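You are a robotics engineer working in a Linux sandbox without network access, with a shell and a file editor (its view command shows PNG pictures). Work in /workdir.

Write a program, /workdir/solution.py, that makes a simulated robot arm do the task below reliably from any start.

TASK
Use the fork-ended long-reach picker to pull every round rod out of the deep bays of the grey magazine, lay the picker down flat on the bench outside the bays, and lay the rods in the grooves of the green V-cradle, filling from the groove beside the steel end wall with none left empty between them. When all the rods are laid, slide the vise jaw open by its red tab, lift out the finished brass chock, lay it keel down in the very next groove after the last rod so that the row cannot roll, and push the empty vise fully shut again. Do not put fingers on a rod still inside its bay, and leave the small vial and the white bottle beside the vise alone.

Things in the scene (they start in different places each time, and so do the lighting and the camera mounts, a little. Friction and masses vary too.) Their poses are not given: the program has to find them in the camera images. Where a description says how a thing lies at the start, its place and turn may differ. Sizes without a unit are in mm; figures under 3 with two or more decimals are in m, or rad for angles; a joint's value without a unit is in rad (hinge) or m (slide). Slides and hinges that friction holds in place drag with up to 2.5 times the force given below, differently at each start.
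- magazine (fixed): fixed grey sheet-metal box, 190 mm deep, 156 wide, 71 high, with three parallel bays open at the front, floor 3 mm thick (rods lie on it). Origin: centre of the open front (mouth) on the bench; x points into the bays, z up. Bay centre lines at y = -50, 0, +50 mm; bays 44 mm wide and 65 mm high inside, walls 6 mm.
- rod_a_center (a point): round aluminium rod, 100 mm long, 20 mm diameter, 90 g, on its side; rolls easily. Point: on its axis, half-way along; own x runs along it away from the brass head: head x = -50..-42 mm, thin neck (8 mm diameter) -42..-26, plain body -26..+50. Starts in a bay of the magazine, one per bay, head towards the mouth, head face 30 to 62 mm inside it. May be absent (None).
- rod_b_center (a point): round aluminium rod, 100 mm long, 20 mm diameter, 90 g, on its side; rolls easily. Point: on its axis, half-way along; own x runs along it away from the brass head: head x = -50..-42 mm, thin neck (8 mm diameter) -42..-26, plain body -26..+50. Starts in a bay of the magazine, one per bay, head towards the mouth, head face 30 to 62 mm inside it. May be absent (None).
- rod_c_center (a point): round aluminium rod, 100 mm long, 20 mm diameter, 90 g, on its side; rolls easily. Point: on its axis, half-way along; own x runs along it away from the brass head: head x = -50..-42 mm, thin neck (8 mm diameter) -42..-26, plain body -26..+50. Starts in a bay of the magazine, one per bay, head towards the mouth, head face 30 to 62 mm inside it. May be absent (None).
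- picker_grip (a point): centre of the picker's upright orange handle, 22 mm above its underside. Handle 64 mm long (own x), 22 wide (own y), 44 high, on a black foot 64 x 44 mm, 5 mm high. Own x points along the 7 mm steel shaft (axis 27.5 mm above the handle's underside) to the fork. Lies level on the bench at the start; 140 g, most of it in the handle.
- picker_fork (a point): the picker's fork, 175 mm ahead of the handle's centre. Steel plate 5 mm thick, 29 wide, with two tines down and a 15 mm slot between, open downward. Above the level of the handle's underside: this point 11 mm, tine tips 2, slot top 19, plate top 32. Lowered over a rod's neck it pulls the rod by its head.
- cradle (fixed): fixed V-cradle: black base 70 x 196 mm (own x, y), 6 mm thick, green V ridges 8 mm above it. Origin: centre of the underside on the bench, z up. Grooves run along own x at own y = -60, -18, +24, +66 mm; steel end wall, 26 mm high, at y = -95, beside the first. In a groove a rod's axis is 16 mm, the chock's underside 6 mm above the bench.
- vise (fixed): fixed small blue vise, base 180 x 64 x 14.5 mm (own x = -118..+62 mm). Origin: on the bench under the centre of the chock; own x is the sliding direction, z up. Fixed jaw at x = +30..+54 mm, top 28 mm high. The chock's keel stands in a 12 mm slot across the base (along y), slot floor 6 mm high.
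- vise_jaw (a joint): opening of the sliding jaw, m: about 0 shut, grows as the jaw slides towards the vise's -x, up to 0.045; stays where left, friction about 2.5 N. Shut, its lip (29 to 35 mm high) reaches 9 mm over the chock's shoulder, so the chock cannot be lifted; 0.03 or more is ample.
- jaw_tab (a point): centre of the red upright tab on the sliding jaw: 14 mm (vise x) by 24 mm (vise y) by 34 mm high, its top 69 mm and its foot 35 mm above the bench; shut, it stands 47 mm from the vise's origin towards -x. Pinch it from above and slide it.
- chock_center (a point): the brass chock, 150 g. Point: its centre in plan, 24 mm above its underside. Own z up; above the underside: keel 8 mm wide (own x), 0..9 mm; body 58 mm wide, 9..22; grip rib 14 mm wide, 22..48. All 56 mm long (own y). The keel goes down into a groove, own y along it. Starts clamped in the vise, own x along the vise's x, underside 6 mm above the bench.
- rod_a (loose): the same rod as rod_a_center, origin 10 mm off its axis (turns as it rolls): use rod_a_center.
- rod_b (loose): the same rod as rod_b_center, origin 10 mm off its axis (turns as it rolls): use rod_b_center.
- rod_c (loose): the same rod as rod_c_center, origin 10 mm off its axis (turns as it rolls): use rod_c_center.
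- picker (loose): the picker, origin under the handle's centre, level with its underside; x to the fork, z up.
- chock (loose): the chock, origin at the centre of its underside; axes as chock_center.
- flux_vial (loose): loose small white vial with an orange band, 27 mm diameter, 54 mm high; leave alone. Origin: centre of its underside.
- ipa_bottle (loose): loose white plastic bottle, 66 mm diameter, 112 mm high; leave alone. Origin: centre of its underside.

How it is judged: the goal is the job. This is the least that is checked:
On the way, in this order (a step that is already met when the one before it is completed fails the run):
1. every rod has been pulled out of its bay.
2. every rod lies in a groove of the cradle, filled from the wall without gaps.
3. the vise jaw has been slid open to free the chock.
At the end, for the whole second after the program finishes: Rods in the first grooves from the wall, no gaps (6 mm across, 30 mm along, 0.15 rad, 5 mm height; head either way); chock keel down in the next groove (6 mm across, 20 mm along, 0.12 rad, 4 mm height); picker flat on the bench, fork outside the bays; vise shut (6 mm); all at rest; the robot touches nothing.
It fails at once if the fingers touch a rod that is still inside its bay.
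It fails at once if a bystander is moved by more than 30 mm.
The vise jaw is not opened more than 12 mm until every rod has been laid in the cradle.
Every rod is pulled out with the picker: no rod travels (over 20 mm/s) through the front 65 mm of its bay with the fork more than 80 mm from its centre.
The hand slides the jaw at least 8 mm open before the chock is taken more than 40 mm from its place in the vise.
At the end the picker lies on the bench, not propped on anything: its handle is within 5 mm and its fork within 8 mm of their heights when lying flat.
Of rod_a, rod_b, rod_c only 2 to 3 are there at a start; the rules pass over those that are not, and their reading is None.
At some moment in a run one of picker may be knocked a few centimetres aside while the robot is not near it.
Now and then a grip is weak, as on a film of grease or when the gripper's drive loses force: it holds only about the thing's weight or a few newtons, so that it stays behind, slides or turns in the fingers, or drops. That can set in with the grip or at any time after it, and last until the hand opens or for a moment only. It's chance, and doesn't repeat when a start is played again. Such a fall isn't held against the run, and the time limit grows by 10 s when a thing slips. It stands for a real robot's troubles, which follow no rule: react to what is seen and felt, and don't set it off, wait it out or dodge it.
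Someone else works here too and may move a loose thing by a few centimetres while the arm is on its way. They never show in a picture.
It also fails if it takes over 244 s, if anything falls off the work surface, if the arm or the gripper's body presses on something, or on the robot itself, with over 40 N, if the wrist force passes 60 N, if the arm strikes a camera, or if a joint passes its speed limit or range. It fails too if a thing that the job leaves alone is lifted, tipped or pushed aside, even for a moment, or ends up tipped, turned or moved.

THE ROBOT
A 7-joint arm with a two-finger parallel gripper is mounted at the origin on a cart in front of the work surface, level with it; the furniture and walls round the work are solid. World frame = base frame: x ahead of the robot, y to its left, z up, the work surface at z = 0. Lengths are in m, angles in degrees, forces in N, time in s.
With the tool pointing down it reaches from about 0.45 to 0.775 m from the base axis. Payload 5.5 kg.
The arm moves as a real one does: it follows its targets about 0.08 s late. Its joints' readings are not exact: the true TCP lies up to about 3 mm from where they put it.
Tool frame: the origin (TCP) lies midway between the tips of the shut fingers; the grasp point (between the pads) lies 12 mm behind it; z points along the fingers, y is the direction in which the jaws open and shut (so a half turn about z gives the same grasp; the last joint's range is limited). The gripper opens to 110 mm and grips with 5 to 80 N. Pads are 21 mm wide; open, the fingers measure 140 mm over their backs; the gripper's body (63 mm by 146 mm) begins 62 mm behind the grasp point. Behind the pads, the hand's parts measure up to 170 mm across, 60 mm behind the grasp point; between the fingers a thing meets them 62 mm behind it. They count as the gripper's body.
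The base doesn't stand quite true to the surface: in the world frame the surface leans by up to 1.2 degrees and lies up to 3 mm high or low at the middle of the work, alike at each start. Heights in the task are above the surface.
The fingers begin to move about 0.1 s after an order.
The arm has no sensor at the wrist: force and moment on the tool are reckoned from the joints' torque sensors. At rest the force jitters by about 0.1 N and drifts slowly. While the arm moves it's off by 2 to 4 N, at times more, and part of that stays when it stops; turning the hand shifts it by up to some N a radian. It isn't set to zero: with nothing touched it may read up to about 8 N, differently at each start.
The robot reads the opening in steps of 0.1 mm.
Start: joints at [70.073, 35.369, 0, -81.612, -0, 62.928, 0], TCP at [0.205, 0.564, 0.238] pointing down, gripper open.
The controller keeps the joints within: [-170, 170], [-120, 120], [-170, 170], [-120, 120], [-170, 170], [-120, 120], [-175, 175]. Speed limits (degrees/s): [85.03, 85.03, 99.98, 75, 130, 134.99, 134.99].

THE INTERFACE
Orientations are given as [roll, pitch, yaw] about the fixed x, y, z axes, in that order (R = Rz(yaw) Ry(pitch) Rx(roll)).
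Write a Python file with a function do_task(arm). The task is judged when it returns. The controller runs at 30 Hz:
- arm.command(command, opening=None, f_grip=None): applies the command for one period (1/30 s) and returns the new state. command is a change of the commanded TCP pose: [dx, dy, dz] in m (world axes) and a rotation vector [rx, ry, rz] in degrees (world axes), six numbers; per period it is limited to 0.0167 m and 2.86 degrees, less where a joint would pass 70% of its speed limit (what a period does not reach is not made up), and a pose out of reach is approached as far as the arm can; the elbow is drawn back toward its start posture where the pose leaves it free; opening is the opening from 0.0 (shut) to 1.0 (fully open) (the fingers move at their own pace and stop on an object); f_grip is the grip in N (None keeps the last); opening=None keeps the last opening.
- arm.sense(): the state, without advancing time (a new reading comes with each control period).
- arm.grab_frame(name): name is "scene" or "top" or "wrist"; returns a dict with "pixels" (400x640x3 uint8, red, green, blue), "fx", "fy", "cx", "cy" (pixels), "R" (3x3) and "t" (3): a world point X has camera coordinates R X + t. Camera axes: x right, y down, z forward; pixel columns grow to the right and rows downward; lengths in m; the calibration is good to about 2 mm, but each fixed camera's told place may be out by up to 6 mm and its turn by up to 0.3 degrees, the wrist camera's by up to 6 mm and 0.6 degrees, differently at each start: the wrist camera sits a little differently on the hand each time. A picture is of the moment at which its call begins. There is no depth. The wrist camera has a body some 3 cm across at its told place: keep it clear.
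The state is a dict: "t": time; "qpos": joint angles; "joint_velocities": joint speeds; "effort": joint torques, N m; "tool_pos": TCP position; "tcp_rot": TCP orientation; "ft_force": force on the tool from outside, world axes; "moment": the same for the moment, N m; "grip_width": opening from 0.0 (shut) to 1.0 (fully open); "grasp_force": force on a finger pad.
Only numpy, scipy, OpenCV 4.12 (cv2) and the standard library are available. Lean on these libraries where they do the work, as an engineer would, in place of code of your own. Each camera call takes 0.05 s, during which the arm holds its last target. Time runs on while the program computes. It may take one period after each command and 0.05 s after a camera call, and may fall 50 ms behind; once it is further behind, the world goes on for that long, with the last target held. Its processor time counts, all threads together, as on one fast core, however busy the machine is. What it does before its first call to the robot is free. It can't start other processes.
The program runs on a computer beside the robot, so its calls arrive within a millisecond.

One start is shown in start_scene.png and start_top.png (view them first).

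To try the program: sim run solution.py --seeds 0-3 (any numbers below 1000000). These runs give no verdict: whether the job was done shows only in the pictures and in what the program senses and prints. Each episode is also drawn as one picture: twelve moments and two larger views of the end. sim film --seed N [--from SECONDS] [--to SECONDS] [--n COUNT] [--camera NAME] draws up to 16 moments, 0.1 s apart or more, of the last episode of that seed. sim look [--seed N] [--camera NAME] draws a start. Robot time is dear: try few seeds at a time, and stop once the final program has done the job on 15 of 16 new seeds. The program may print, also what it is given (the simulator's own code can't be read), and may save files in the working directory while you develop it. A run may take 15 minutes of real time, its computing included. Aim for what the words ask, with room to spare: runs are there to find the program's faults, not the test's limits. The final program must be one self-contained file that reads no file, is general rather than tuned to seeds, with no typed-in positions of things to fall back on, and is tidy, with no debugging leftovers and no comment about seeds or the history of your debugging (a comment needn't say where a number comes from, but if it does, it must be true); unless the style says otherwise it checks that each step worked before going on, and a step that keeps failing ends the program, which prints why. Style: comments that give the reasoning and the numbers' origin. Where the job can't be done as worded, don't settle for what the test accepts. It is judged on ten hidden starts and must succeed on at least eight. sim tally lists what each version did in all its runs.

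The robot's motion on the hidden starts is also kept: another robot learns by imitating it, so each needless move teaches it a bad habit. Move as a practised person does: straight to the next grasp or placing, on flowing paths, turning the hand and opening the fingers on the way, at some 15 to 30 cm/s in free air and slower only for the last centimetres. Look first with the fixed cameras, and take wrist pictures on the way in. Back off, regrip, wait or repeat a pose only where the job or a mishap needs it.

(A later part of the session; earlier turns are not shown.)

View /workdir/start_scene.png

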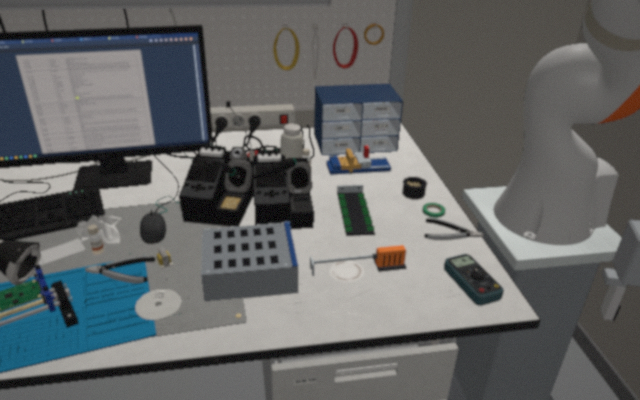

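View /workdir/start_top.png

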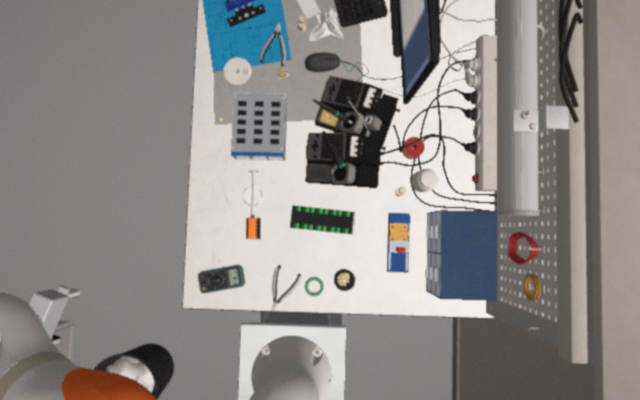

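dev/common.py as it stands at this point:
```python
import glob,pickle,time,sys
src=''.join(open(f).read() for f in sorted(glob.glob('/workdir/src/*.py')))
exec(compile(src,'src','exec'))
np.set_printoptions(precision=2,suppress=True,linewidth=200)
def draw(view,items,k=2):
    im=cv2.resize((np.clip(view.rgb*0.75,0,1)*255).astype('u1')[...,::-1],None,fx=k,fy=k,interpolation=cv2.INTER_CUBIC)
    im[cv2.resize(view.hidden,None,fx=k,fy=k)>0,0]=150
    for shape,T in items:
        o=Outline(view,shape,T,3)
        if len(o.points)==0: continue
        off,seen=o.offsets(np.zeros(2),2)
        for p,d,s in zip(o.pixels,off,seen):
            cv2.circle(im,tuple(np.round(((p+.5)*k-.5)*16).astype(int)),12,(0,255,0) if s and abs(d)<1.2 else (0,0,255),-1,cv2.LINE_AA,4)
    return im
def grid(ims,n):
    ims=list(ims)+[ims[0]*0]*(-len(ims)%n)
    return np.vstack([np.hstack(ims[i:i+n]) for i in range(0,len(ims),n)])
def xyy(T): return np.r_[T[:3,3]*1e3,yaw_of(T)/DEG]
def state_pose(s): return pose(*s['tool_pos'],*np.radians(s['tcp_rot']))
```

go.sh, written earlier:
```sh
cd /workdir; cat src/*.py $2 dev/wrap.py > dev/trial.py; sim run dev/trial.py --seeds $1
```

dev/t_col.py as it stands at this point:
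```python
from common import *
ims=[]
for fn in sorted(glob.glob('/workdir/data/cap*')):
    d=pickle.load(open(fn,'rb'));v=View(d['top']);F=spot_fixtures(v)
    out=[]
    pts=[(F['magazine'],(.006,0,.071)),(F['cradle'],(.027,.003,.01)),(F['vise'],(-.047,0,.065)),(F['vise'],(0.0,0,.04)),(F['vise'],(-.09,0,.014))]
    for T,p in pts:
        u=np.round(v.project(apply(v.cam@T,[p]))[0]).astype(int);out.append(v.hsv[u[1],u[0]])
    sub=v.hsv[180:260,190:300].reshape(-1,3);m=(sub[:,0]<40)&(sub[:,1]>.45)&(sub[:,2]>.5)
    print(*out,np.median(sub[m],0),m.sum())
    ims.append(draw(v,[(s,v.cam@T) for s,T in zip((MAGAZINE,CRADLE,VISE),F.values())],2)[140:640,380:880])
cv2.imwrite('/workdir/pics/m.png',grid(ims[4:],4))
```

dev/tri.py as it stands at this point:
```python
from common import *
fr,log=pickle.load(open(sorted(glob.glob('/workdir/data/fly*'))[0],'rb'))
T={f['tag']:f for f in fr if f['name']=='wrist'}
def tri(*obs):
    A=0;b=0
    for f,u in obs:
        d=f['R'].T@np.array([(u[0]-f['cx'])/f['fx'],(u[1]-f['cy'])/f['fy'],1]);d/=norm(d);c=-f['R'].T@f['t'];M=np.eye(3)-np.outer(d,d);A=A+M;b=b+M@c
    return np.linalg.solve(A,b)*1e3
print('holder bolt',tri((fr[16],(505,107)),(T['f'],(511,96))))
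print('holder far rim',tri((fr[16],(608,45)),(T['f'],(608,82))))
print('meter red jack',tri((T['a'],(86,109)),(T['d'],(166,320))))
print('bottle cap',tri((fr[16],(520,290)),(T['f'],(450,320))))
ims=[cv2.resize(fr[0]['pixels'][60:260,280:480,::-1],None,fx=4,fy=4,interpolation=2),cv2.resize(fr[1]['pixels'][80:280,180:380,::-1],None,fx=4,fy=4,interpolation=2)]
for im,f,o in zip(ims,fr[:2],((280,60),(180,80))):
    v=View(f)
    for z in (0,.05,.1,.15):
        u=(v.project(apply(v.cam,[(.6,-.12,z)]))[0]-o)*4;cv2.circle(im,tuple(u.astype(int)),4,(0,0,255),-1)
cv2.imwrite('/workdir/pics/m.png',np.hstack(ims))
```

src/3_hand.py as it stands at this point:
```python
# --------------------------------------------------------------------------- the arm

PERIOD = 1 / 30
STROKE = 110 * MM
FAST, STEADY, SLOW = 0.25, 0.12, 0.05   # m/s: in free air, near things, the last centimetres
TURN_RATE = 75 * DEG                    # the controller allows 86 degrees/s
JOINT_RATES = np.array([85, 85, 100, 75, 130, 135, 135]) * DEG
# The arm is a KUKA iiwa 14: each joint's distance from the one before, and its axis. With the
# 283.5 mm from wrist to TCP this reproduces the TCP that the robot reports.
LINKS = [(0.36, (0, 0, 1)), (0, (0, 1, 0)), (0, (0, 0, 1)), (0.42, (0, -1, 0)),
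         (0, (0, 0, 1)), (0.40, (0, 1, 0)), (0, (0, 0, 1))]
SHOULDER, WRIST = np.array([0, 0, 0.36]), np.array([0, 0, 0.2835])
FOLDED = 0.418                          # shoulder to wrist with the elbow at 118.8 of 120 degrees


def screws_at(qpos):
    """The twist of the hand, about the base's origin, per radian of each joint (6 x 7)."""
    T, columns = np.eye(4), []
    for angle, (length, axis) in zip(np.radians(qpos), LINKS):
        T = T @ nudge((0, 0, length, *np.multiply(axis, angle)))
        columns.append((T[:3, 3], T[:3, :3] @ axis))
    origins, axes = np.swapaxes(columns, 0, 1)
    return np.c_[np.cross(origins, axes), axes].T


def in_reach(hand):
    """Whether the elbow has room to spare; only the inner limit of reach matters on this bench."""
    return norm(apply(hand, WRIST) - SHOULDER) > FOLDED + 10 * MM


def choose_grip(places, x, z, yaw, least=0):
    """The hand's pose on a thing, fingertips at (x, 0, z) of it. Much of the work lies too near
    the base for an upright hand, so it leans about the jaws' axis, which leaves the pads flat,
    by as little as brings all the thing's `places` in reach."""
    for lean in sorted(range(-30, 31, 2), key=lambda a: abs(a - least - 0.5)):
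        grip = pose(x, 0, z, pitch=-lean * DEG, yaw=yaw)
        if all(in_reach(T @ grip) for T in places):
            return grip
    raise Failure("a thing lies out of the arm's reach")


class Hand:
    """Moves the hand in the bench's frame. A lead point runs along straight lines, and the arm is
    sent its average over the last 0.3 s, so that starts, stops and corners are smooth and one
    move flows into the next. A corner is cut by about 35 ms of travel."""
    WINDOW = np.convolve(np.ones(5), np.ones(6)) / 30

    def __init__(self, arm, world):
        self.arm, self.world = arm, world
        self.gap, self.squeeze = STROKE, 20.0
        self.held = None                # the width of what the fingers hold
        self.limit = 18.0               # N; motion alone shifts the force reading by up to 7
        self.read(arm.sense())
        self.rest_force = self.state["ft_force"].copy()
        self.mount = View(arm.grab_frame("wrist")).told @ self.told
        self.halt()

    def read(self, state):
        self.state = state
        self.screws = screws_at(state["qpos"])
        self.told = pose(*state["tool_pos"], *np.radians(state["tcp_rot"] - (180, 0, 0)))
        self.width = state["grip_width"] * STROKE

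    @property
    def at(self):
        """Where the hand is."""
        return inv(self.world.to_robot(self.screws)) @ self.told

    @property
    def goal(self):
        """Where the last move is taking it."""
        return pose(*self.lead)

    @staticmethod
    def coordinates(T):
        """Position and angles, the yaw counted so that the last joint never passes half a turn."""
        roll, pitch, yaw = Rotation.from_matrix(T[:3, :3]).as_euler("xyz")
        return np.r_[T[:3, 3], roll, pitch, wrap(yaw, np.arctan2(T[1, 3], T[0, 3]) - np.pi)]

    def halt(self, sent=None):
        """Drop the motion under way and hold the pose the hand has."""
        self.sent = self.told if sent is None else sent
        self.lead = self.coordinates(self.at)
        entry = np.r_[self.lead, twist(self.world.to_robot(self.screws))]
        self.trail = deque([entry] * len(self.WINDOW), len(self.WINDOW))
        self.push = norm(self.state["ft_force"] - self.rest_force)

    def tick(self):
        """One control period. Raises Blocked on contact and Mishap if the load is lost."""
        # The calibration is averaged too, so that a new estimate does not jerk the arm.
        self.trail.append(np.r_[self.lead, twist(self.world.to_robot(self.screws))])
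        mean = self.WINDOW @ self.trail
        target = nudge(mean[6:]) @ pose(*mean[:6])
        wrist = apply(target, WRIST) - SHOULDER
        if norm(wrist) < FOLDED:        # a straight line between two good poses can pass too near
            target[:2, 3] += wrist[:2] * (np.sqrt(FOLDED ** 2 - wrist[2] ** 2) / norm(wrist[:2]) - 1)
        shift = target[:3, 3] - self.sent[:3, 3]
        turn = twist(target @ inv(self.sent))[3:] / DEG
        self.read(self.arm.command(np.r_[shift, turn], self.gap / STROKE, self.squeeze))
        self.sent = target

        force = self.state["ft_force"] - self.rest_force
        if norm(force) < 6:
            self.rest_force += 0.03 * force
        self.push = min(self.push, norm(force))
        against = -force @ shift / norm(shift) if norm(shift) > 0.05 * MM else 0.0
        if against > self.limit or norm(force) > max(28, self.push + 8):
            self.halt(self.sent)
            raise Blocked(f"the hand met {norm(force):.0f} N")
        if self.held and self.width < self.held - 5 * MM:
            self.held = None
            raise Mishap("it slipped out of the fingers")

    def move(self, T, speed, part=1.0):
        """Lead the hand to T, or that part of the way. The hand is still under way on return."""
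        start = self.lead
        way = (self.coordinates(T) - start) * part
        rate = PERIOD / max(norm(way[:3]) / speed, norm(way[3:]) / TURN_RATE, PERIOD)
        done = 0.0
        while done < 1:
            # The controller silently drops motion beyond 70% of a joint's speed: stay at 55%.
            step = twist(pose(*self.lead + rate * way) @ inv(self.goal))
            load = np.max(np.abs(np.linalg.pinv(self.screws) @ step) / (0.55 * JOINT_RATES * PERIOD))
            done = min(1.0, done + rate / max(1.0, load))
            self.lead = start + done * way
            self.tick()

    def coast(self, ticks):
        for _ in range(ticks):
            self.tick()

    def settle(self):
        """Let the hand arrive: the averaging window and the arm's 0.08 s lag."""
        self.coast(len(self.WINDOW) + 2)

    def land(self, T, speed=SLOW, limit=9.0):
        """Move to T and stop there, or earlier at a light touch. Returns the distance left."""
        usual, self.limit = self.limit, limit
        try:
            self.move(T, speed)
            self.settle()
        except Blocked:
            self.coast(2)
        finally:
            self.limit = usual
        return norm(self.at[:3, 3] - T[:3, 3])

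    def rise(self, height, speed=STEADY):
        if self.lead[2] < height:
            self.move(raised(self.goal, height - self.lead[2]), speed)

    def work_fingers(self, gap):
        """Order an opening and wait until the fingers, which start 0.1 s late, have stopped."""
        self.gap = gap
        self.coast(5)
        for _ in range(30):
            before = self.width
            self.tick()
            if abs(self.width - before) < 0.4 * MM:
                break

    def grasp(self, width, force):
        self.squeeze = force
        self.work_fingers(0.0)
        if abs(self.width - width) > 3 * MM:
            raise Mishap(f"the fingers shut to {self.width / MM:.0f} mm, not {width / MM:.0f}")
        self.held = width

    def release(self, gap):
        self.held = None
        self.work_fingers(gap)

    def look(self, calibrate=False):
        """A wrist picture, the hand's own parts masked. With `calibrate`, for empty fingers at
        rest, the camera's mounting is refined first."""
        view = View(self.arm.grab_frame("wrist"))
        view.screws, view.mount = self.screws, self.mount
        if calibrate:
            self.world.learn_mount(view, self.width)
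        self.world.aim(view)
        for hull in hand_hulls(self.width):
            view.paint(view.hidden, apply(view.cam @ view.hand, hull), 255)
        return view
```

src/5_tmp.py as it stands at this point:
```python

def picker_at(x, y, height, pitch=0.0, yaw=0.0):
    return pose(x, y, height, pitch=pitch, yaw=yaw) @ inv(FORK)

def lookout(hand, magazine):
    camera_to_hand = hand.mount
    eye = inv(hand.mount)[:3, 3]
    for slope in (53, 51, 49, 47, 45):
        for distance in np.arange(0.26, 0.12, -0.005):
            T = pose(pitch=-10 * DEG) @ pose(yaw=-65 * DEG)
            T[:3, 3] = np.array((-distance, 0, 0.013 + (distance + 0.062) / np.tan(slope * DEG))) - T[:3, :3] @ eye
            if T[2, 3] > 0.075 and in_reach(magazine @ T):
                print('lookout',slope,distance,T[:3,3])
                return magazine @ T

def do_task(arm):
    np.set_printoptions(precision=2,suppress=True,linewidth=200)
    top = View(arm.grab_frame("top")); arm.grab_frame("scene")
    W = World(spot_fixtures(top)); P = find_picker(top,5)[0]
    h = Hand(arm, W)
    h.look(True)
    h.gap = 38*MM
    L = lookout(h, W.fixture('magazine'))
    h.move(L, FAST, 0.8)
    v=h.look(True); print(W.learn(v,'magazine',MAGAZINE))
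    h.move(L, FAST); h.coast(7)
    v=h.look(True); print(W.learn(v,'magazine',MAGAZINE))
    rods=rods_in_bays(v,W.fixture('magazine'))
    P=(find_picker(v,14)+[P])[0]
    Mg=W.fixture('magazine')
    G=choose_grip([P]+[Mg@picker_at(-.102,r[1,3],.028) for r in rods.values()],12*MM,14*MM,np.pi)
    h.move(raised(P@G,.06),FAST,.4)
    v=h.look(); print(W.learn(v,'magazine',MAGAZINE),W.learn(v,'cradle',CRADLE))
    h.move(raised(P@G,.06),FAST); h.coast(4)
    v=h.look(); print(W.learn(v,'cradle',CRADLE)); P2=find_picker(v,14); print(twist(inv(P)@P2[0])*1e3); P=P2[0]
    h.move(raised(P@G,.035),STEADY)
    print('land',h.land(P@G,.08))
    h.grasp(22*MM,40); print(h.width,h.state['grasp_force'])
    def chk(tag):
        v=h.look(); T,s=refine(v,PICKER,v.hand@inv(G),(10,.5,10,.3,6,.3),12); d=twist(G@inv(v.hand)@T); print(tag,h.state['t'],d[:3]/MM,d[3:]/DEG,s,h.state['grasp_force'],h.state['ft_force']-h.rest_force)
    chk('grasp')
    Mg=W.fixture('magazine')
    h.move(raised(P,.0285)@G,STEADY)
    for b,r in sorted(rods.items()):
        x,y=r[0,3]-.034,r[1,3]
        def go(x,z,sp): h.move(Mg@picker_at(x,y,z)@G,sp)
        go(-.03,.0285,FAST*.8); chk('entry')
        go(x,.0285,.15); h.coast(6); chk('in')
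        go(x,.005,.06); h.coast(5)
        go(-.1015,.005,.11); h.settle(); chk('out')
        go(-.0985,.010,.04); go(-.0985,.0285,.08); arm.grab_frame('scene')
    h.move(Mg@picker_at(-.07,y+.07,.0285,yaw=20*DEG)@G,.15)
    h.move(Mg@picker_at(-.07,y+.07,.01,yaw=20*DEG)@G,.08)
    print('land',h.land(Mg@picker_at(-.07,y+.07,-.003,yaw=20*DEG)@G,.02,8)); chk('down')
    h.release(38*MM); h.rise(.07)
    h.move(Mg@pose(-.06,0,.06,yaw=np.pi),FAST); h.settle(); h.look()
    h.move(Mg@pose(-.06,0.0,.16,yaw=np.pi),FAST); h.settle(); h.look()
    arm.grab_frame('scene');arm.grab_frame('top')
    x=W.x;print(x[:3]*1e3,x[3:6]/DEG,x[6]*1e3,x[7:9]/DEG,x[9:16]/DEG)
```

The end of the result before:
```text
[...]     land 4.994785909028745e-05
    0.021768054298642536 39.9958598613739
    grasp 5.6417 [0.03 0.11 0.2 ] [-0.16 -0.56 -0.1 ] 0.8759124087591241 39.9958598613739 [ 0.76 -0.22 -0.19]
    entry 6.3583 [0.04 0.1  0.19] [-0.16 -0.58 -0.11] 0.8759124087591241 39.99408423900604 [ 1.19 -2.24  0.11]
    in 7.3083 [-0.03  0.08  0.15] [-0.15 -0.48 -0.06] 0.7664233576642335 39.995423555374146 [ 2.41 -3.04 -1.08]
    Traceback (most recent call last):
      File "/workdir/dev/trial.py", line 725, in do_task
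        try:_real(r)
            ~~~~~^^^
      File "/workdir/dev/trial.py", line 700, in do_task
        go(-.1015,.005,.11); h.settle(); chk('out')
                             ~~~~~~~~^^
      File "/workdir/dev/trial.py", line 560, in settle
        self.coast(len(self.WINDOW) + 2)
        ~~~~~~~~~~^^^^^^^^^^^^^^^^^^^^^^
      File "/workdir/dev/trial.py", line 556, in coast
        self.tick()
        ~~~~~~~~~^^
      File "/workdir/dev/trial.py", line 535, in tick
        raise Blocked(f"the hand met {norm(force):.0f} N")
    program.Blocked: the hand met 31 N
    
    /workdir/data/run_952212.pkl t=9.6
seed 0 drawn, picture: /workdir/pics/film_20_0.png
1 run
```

```bash
cd /workdir; cat > dev/show.py <<'E'
from common import *
fr,log=pickle.load(open('/workdir/data/run_%s.pkl'%sys.argv[1],'rb'))
if len(sys.argv)>2 and sys.argv[2]=='log':
    for s,c,o,f in log:
        if float(sys.argv[3])<=s['t']<=float(sys.argv[4]): print('%.2f'%s['t'],(s['tool_pos']*1e3).round(1),s['tcp_rot'].round(1),(c[:3]*1e3).round(1),s['ft_force'].round(1),'w%.1f'%(s['grip_width']*110),'g%.1f'%s['grasp_force'],'q4 %.1f'%s['qpos'][3])
else:
    a,b=(float(sys.argv[2]),float(sys.argv[3])) if len(sys.argv)>2 else (0,999)
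    ims=[cv2.putText(f['pixels'][...,::-1].copy(),'%d %s %.1f'%(i,f['name'],f['state']['t'] if f['state'] else 0),(5,20),0,.7,(0,0,255),2) for i,f in enumerate(fr) if f['state'] and a<=f['state']['t']<=b]
    cv2.imwrite('/workdir/pics/m.png',grid(ims[:12],3))
E
python3 dev/show.py 952212 log 7.3 9.7; python3 dev/show.py 952212 1 99
```

View /workdir/pics/m.png

```text
7.31 [525.2 115.8  42.8] [179.8 -10.8 171.9] [ 1.3 -0.2 -0. ] [ 5.6 -3.9 -5.6] w21.8 g40.0 q4 -88.2
7.39 [528.8 115.2  42.7] [179.8 -10.8 171.9] [ 0.7 -0.1 -0.1] [ 4.5 -2.4 -4.7] w21.8 g40.0 q4 -87.5
7.42 [529.3 115.1  42.7] [179.8 -10.8 171.9] [ 0.3 -0.1 -0.2] [ 3.8 -2.5 -5.5] w21.8 g40.0 q4 -87.4
7.46 [529.8 115.1  42.6] [179.8 -10.8 171.9] [ 0.1 -0.  -0.4] [ 4.7 -3.2 -5.5] w21.8 g40.0 q4 -87.3
7.49 [530.1 115.   42.4] [179.8 -10.8 171.9] [-0.  -0.  -0.7] [ 5.2 -2.3 -4.5] w21.8 g40.0 q4 -87.3
7.53 [530.3 115.   42. ] [179.8 -10.8 171.9] [-0. -0. -1.] [ 5.8 -1.8 -4.1] w21.8 g40.0 q4 -87.2
7.56 [530.3 115.   41.3] [179.8 -10.8 171.9] [-0.   0.  -1.3] [ 5.1 -0.9 -3.6] w21.8 g40.0 q4 -87.2
7.59 [530.3 115.   40.3] [179.8 -10.8 171.9] [-0.   0.  -1.6] [ 5.1 -0.9 -4.8] w21.8 g40.0 q4 -87.2
7.62 [530.3 115.   39.1] [179.8 -10.8 171.9] [-0.   0.  -1.8] [ 5.2 -0.8 -5.2] w21.8 g40.0 q4 -87.2
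7.66 [530.3 115.   37.6] [179.8 -10.8 171.9] [-0.   0.  -1.9] [ 5.3 -1.3 -4.4] w21.8 g40.0 q4 -87.2
7.69 [530.3 115.   35.8] [179.8 -10.8 171.9] [-0.  0. -2.] [ 4.7 -1.  -4.3] w21.8 g40.0 q4 -87.1
7.72 [530.3 115.   33.9] [179.8 -10.8 171.9] [-0.  0. -2.] [ 4.3 -0.9 -6.3] w21.8 g40.0 q4 -87.1
7.76 [530.2 115.   32. ] [179.8 -10.8 171.9] [-0.  0. -2.] [ 5.  -1.  -4.4] w21.8 g40.0 q4 -87.1
7.79 [530.2 115.1  30. ] [179.8 -10.8 171.9] [-0.   0.  -1.9] [ 4.4 -0.3 -5. ] w21.8 g40.0 q4 -87.1
7.83 [530.1 115.1  28. ] [179.8 -10.8 171.9] [-0.   0.  -1.7] [ 3.5 -2.5 -4.5] w21.8 g40.0 q4 -87.0
7.86 [530.1 115.1  26.2] [179.8 -10.8 171.9] [-0.   0.  -1.5] [ 5.6 -2.4 -3.4] w21.8 g40.0 q4 -87.0
7.89 [530.  115.1  24.4] [179.8 -10.8 171.9] [-0.   0.  -1.2] [ 4.5 -1.6 -4.7] w21.8 g40.0 q4 -87.0
7.92 [530.  115.1  22.9] [179.8 -10.8 171.9] [-0.   0.  -0.9] [ 4.8 -2.3 -6.8] w21.8 g40.0 q4 -86.9
7.96 [530.  115.1  21.7] [179.8 -10.8 171.9] [-0.1  0.  -0.6] [ 2.8 -2.7 -5.4] w21.8 g40.0 q4 -86.9
7.99 [529.9 115.1  20.7] [179.8 -10.8 171.9] [-0.4  0.1 -0.3] [ 3.8 -2.7 -5. ] w21.8 g40.0 q4 -86.9
8.03 [529.7 115.1  20. ] [179.8 -10.8 171.9] [-0.7  0.1 -0.2] [ 4.3 -1.6 -4.6] w21.8 g40.0 q4 -86.9
8.06 [529.3 115.2  19.6] [179.8 -10.8 171.9] [-1.2  0.2 -0. ] [ 5.8 -1.4 -4.6] w21.8 g40.0 q4 -87.0
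8.09 [528.5 115.3  19.4] [179.8 -10.8 171.9] [-1.8  0.3  0. ] [ 5.9 -0.6 -4.2] w21.8 g40.0 q4 -87.2
8.12 [527.4 115.5  19.3] [179.8 -10.8 171.9] [-2.4  0.4  0. ] [ 5.5 -1.1 -4.2] w21.8 g40.0 q4 -87.4
8.16 [525.6 115.7  19.3] [179.8 -10.8 171.9] [-2.9  0.4  0. ] [ 6.1 -2.2 -5.3] w21.8 g40.0 q4 -87.7
8.19 [523.3 116.1  19.3] [179.8 -10.8 171.9] [-3.3  0.5  0. ] [ 5.4 -2.8 -4.6] w21.8 g40.0 q4 -88.2
8.22 [520.6 116.5  19.4] [179.8 -10.8 171.9] [-3.5  0.5  0.1] [ 3.9 -2.  -3.5] w21.8 g40.0 q4 -88.7
8.26 [517.5 116.9  19.4] [179.8 -10.8 171.9] [-3.6  0.5  0.1] [ 4.8 -2.1 -4.7] w21.8 g40.0 q4 -89.3
8.29 [514.1 117.4  19.5] [179.8 -10.8 171.9] [-3.6  0.5  0.1] [ 4.  -3.  -3.2] w21.8 g40.0 q4 -89.9
8.32 [510.5 118.   19.5] [179.8 -10.8 171.9] [-3.6  0.5  0.1] [ 4.1 -4.2 -2.5] w21.8 g40.0 q4 -90.6
8.36 [506.9 118.5  19.6] [179.8 -10.8 171.9] [-3.6  0.5  0.1] [ 4.7 -2.9 -5.1] w21.8 g40.0 q4 -91.3
8.39 [503.3 119.   19.6] [179.8 -10.8 171.9] [-3.6  0.5  0.1] [ 2.8 -1.2 -4.7] w21.8 g40.0 q4 -91.9
8.43 [499.6 119.5  19.7] [179.8 -10.8 171.9] [-3.6  0.5  0.1] [ 4.2 -2.3 -4.1] w21.8 g40.0 q4 -92.6
8.46 [496.  120.1  19.7] [179.8 -10.8 171.9] [-3.6  0.5  0. ] [ 5.2 -2.2 -4.6] w21.8 g40.0 q4 -93.3
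8.49 [492.4 120.6  19.8] [179.8 -10.8 171.9] [-3.6  0.5  0. ] [ 4.8 -1.5 -4.4] w21.8 g40.0 q4 -93.9
8.53 [488.8 121.1  19.8] [179.8 -10.8 171.9] [-3.6  0.5  0. ] [ 3.8 -2.6 -5.5] w21.8 g40.0 q4 -94.6
8.56 [485.1 121.7  19.9] [179.8 -10.8 171.9] [-3.6  0.5  0. ] [ 3.1 -0.8 -3.7] w21.8 g40.0 q4 -95.2
8.59 [481.5 122.2  19.9] [179.8 -10.8 171.9] [-3.6  0.5  0. ] [ 4.1 -2.3 -6.1] w21.8 g40.0 q4 -95.9
8.62 [477.9 122.7  20. ] [179.8 -10.8 171.9] [-3.6  0.5  0. ] [ 3.1 -3.1 -5.6] w21.8 g40.0 q4 -96.5
8.66 [474.3 123.3  20. ] [179.8 -10.8 171.9] [-3.6  0.5  0. ] [ 3.1 -2.6 -4.5] w21.8 g40.0 q4 -97.2
8.69 [470.6 123.8  20.1] [179.8 -10.8 171.9] [-3.6  0.5  0. ] [ 3.9 -2.  -4.6] w21.8 g40.0 q4 -97.8
8.72 [467.  124.3  20.1] [179.8 -10.8 171.9] [-3.6  0.5  0. ] [ 4.6 -2.1 -4.2] w21.8 g40.0 q4 -98.4
8.76 [463.4 124.9  20.2] [179.8 -10.8 171.9] [-3.6  0.5  0. ] [ 5.8 -2.1 -6.1] w21.8 g40.0 q4 -99.1
8.79 [459.7 125.4  20.2] [179.8 -10.8 171.9] [-3.6  0.5  0. ] [ 3.9 -1.9 -4.7] w21.8 g40.0 q4 -99.7
8.82 [456.1 125.9  20.3] [179.8 -10.8 171.9] [-3.6  0.5  0. ] [ 3.9 -1.  -5.5] w21.8 g40.0 q4 -100.3
8.86 [452.5 126.4  20.3] [179.8 -10.8 171.9] [-3.6  0.5  0. ] [ 4.7 -2.1 -3.2] w21.8 g40.0 q4 -100.9
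8.89 [448.9 127.   20.4] [179.8 -10.8 171.9] [-3.6  0.5  0. ] [ 3.6 -1.3 -5. ] w21.8 g40.0 q4 -101.5
8.93 [445.2 127.5  20.4] [179.8 -10.8 171.9] [-3.6  0.5  0. ] [ 4.6 -2.1 -3.8] w21.8 g40.0 q4 -102.1
8.96 [441.6 128.   20.5] [179.8 -10.8 171.9] [-3.6  0.5  0. ] [ 2.8 -3.9 -4.5] w21.8 g40.0 q4 -102.7
8.99 [438.  128.6  20.5] [179.8 -10.8 171.9] [-3.6  0.5  0. ] [ 4.3 -2.1 -3.5] w21.8 g40.0 q4 -103.4
9.03 [434.3 129.1  20.6] [179.8 -10.8 171.9] [-3.6  0.5  0. ] [ 2.5 -3.5 -5.7] w21.8 g40.0 q4 -104.0
9.06 [430.7 129.6  20.6] [179.8 -10.8 171.9] [-3.6  0.5  0. ] [ 2.1 -2.1 -4.8] w21.8 g40.0 q4 -104.6
9.09 [427.1 130.2  20.7] [179.8 -10.8 171.9] [-3.6  0.5  0. ] [ 3.8 -1.5 -4.7] w21.8 g40.0 q4 -105.1
9.12 [423.5 130.7  20.7] [179.8 -10.8 171.9] [-3.6  0.5  0. ] [ 4.2 -1.4 -4. ] w21.8 g40.0 q4 -105.7
9.16 [419.8 131.2  20.8] [179.8 -10.8 171.9] [-3.6  0.5  0. ] [ 4.9 -0.8 -4.5] w21.8 g40.0 q4 -106.3
9.19 [416.2 131.8  20.8] [179.8 -10.8 171.9] [-3.6  0.5  0. ] [ 4.5 -4.7 -3.4] w21.8 g40.0 q4 -106.9
9.22 [412.6 132.3  20.9] [179.8 -10.8 171.9] [-3.6  0.5  0. ] [ 2.3 -2.3 -3.4] w21.8 g40.0 q4 -107.5
9.26 [408.9 132.8  20.9] [179.8 -10.8 171.9] [-3.6  0.5  0. ] [ 4.  -1.8 -2.6] w21.8 g40.0 q4 -108.1
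9.29 [405.3 133.4  21. ] [179.8 -10.8 171.9] [-3.6  0.5  0. ] [ 6.5 -2.7 -5.4] w21.8 g40.0 q4 -108.7
9.32 [401.7 133.9  21. ] [179.8 -10.8 171.9] [-3.6  0.5  0. ] [ 4.7 -1.  -4.6] w21.8 g40.0 q4 -109.2
9.36 [398.1 134.4  21.1] [179.8 -10.8 171.9] [-3.6  0.5  0. ] [ 6.7 -0.3 -5.9] w21.8 g40.0 q4 -109.8
9.39 [394.4 135.   21.1] [179.8 -10.8 171.9] [-3.6  0.5  0. ] [ 3.1 -1.5 -5.6] w21.8 g40.0 q4 -110.4
9.43 [390.8 135.5  21.2] [179.8 -10.8 171.9] [-3.6  0.5  0. ] [ 2. -3. -5.] w21.8 g40.0 q4 -110.9
9.46 [387.2 136.   21.2] [179.8 -10.8 171.9] [-3.6  0.5  0. ] [ 4.5 -3.3 -4.1] w21.8 g40.0 q4 -111.5
9.49 [383.5 136.5  21.3] [179.8 -10.8 171.9] [-3.6  0.5  0. ] [ 5.2 -1.7 -6. ] w21.8 g40.0 q4 -112.1
9.53 [379.9 137.1  21.3] [179.8 -10.8 171.9] [-3.6  0.5  0. ] [ 4.7 -2.4 -4.8] w21.8 g40.0 q4 -112.6
9.56 [376.3 137.6  21.4] [179.8 -10.8 171.9] [-3.4  0.5  0. ] [ 2.8 -2.5 -4.9] w21.8 g40.0 q4 -113.2
9.59 [372.8 138.1  21.4] [179.8 -10.8 171.9] [-3.   0.4  0. ] [ 3.4 -1.7 -3.8] w21.8 g40.0 q4 -113.7
9.62 [369.9 138.6  21.5] [179.8 -10.8 171.9] [-2.6  0.4  0. ] [ 33.6 -10.8   0.6] w21.8 g40.0 q4 -114.2
```

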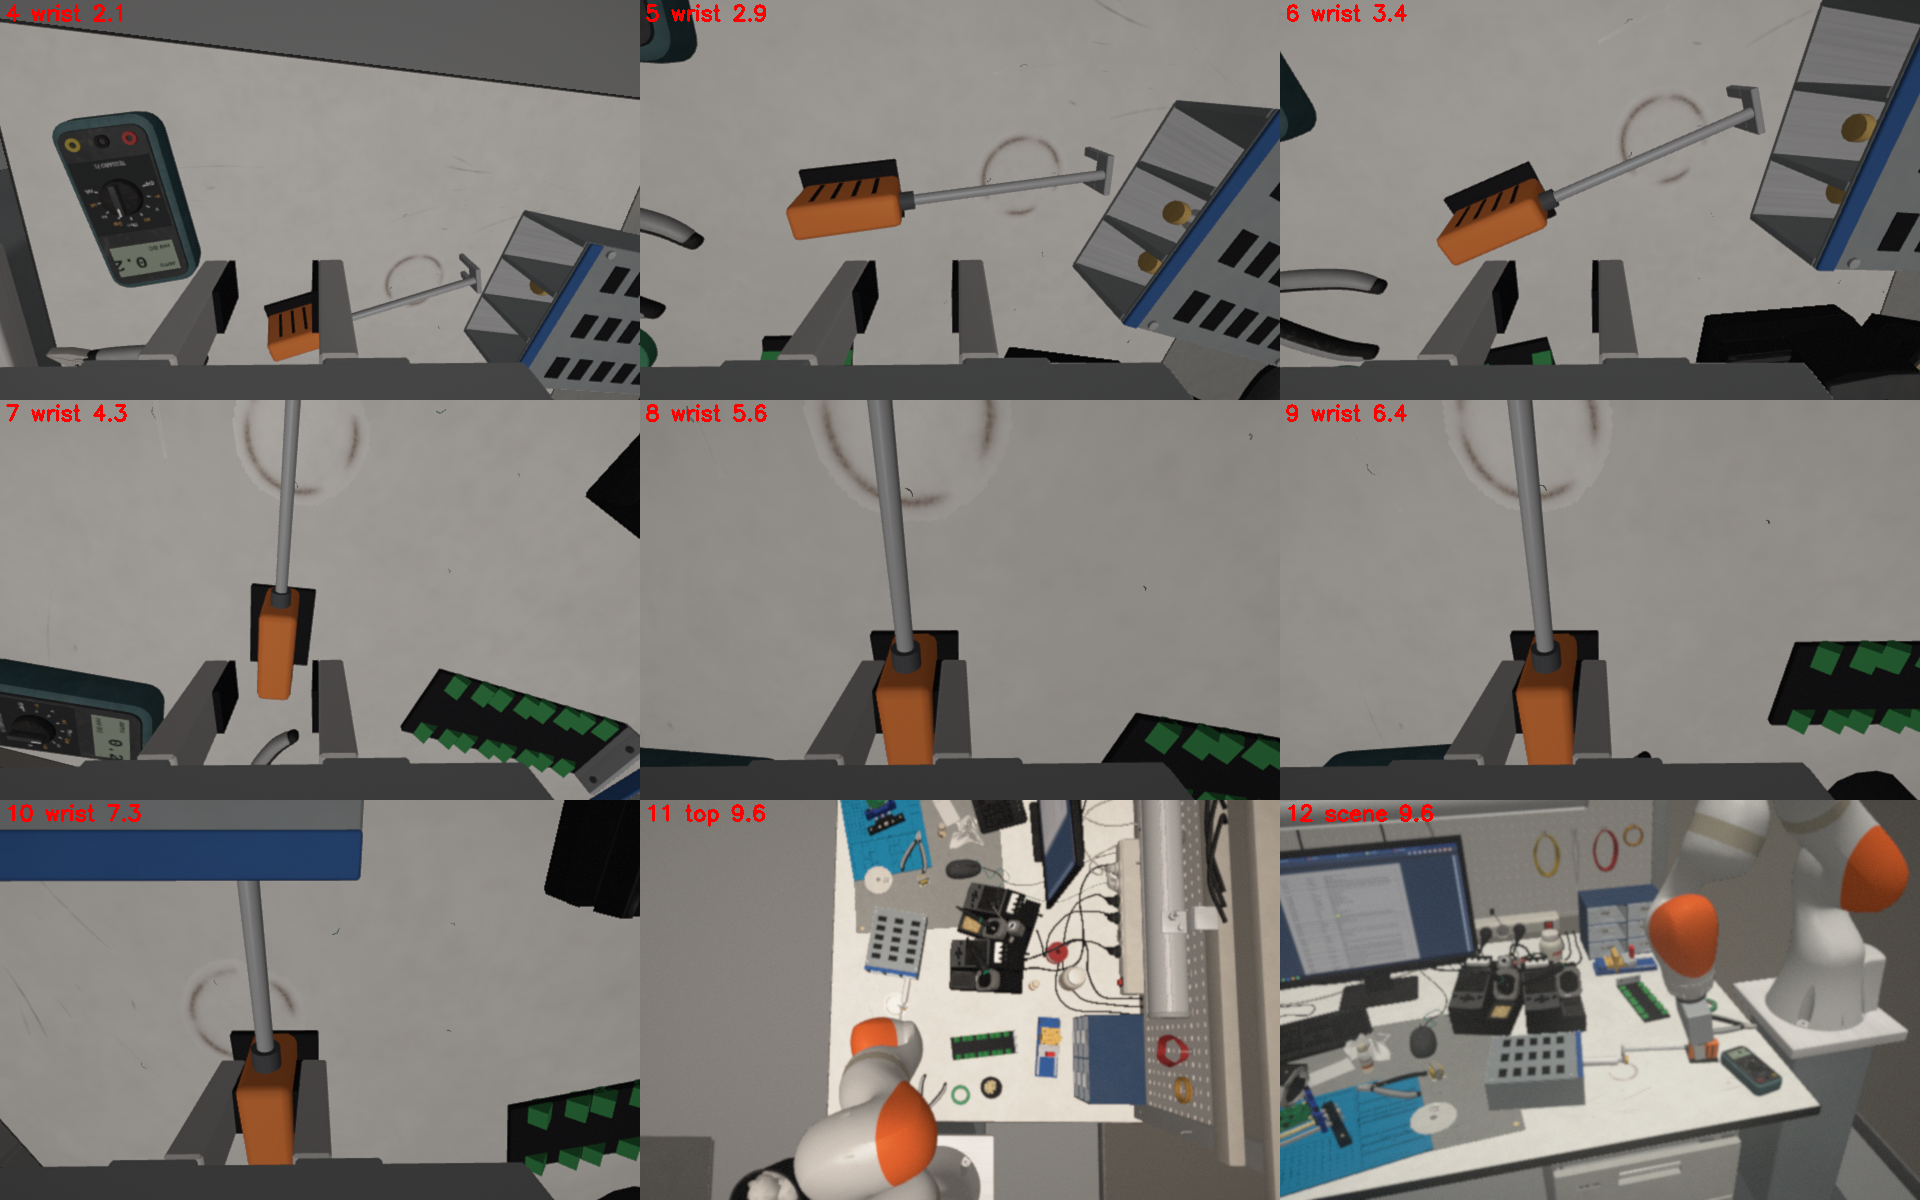

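```bash
cd /workdir; cat > dev/tri.py <<'E'
from common import *
fr,log=pickle.load(open(sorted(glob.glob('/workdir/data/fly*'))[0],'rb'))
A=0;b=0
for f in fr[4:13]:
    if f['name']!='wrist':continue
    v=View(f);v.mask('blue');m=cv2.inRange(v.hsv,(345,.5,.2),(360,1,9))|cv2.inRange(v.hsv,(0,.5,.2),(8,1,9))
    u0=v.project(apply(v.cam,[(.294,.27,.03)]))[0];r,c=np.nonzero(m);k=np.hypot(c-u0[0],r-u0[1])<30
    if k.sum()<20: continue
    u=c[k].mean(),r[k].mean();T=inv(nudge((.0035,.0035,.0005,-.005,-.006,-.005))@v.told)
    d=T[:3,:3]@np.r_[(u-v.centre)/v.focal,1];d/=norm(d);M=np.eye(3)-np.outer(d,d);A=A+M;b=b+M@T[:3,3];print(f['tag'],u)
print(np.linalg.solve(A,b)*1e3)
E
python3 dev/tri.py; python3 - <<'E'
p='src/3_hand.py';s=open(p).read()
s=s.replace('''    def halt(self, sent=None):
        """Drop the motion under way and hold the pose the hand has."""
        self.sent = self.told if sent is None else sent
''','''    def halt(self):
        """Drop the motion under way and aim at the pose the hand has."""
''').replace('''        self.halt()

    def read''','''        self.sent = self.told
        self.halt()

    def read''').replace('''            self.halt(self.sent)
''','''            self.halt()
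            self.push = norm(force) + 30    # the orders already sent still have to run out
            self.coast(3)
''').replace('''        self.push = norm(self.state["ft_force"] - self.rest_force)
''','').replace('''        self.rest_force = self.state''','''        self.push = 0.0                 # the least force since the last contact
        self.rest_force = self.state''').replace('''        except Blocked:
            self.coast(2)
''','''        except Blocked:
            pass
''')
open(p,'w').write(s)
p='src/5_tmp.py';s=open(p).read()
s=s.replace("def go(x,z,sp): h.move(Mg@picker_at(x,y,z)@G,sp)","def go(x,z,sp,p=0): h.move(Mg@picker_at(x,y,z,p*DEG)@G,sp)")
s=s.replace("go(-.1015,.005,.11); h.settle(); chk('out')","go(-.045,.005,.12,13);go(-.1015,.005,.1,13); h.coast(5)")
s=s.replace("go(-.0985,.010,.04); go(-.0985,.0285,.08);","go(-.0975,.008,.04,13); go(-.0975,.0285,.08,13); h.coast(4); chk('out');")
s=s.replace("picker_at(-.102,r[1,3],.028)","picker_at(-.102,r[1,3],.028,13*DEG)")
open(p,'w').write(s)
E
sh dev/go.sh 0; python3 dev/show.py 952212 9 99
```

View /workdir/pics/m.png

```text
a_mv (np.float64(305.4166666666667), np.float64(325.3888888888889))
a_mv (np.float64(191.73015873015873), np.float64(251.06349206349208))
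a_mv (np.float64(102.93129770992367), np.float64(138.67175572519085))
a (np.float64(86.15286624203821), np.float64(109.36942675159236))
b_mv (np.float64(68.99481865284974), np.float64(74.15544041450777))
[292.76 272.08  39.61]
seed 0: stopped at 16.41 s: the force at the wrist passed 60 N (16.41 s, 0.62 s of it while the program computed)
  peaks (forces smoothed over 0.04 s; joint_speed as a share of its limit): {'wrist_N': 62.01, 'joint_speed': 0.49}
  printed:
    lookout 51 0.18999999999999995 [-0.16 -0.08  0.08]
    True
    True
    bay 0 [108.43 -46.36] [106.25 -44.69] 1.0 335
    bay 1 [99.91  2.58] [97.58  2.87] 0.8181818181818182 508
    True True
    True
    [-0.85  0.63  0.   -0.01 -0.   -2.09]
    land 5.012322169446083e-05
    0.021768054298642536 39.99094069004059
    grasp 6.1917 [-0.54  0.06 -0.21] [-0.19 -0.69 -0.07] 0.8978102189781022 39.99094069004059 [1.2  0.41 0.3 ]
    entry 6.9083 [-0.56  0.06 -0.22] [-0.2  -0.66 -0.07] 0.9117647058823529 39.989513754844666 [ 0.03 -0.99  0.58]
    in 7.8583 [-0.57  0.02 -0.25] [-0.17 -0.62 -0.02] 0.8059701492537313 39.99094247817993 [ 3.81 -1.9   1.13]
    out 10.7083 [-0.45  0.03  0.03] [-0.18 -0.61 -0.07] 0.927007299270073 39.990835189819336 [-0.68  0.02  1.88]
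    entry 11.2417 [-0.4   0.01  0.3 ] [-0.2  -0.3  -0.03] 0.9402985074626866 39.99060809612274 [-1.27 -0.79 -0.39]
    in 12.125 [-0.53  0.02 -0.38] [-0.16 -1.   -0.08] 0.8540145985401459 39.99076545238495 [ 2.56 -0.37 -0.23]
    out 14.9083 [-0.38 -0.    0.28] [-0.2  -0.44 -0.05] 0.9407407407407408 39.99102294445038 [ 0.09 -1.04 -0.45]
seed 0 drawn, picture: /workdir/pics/film_21_0.png
1 run
```

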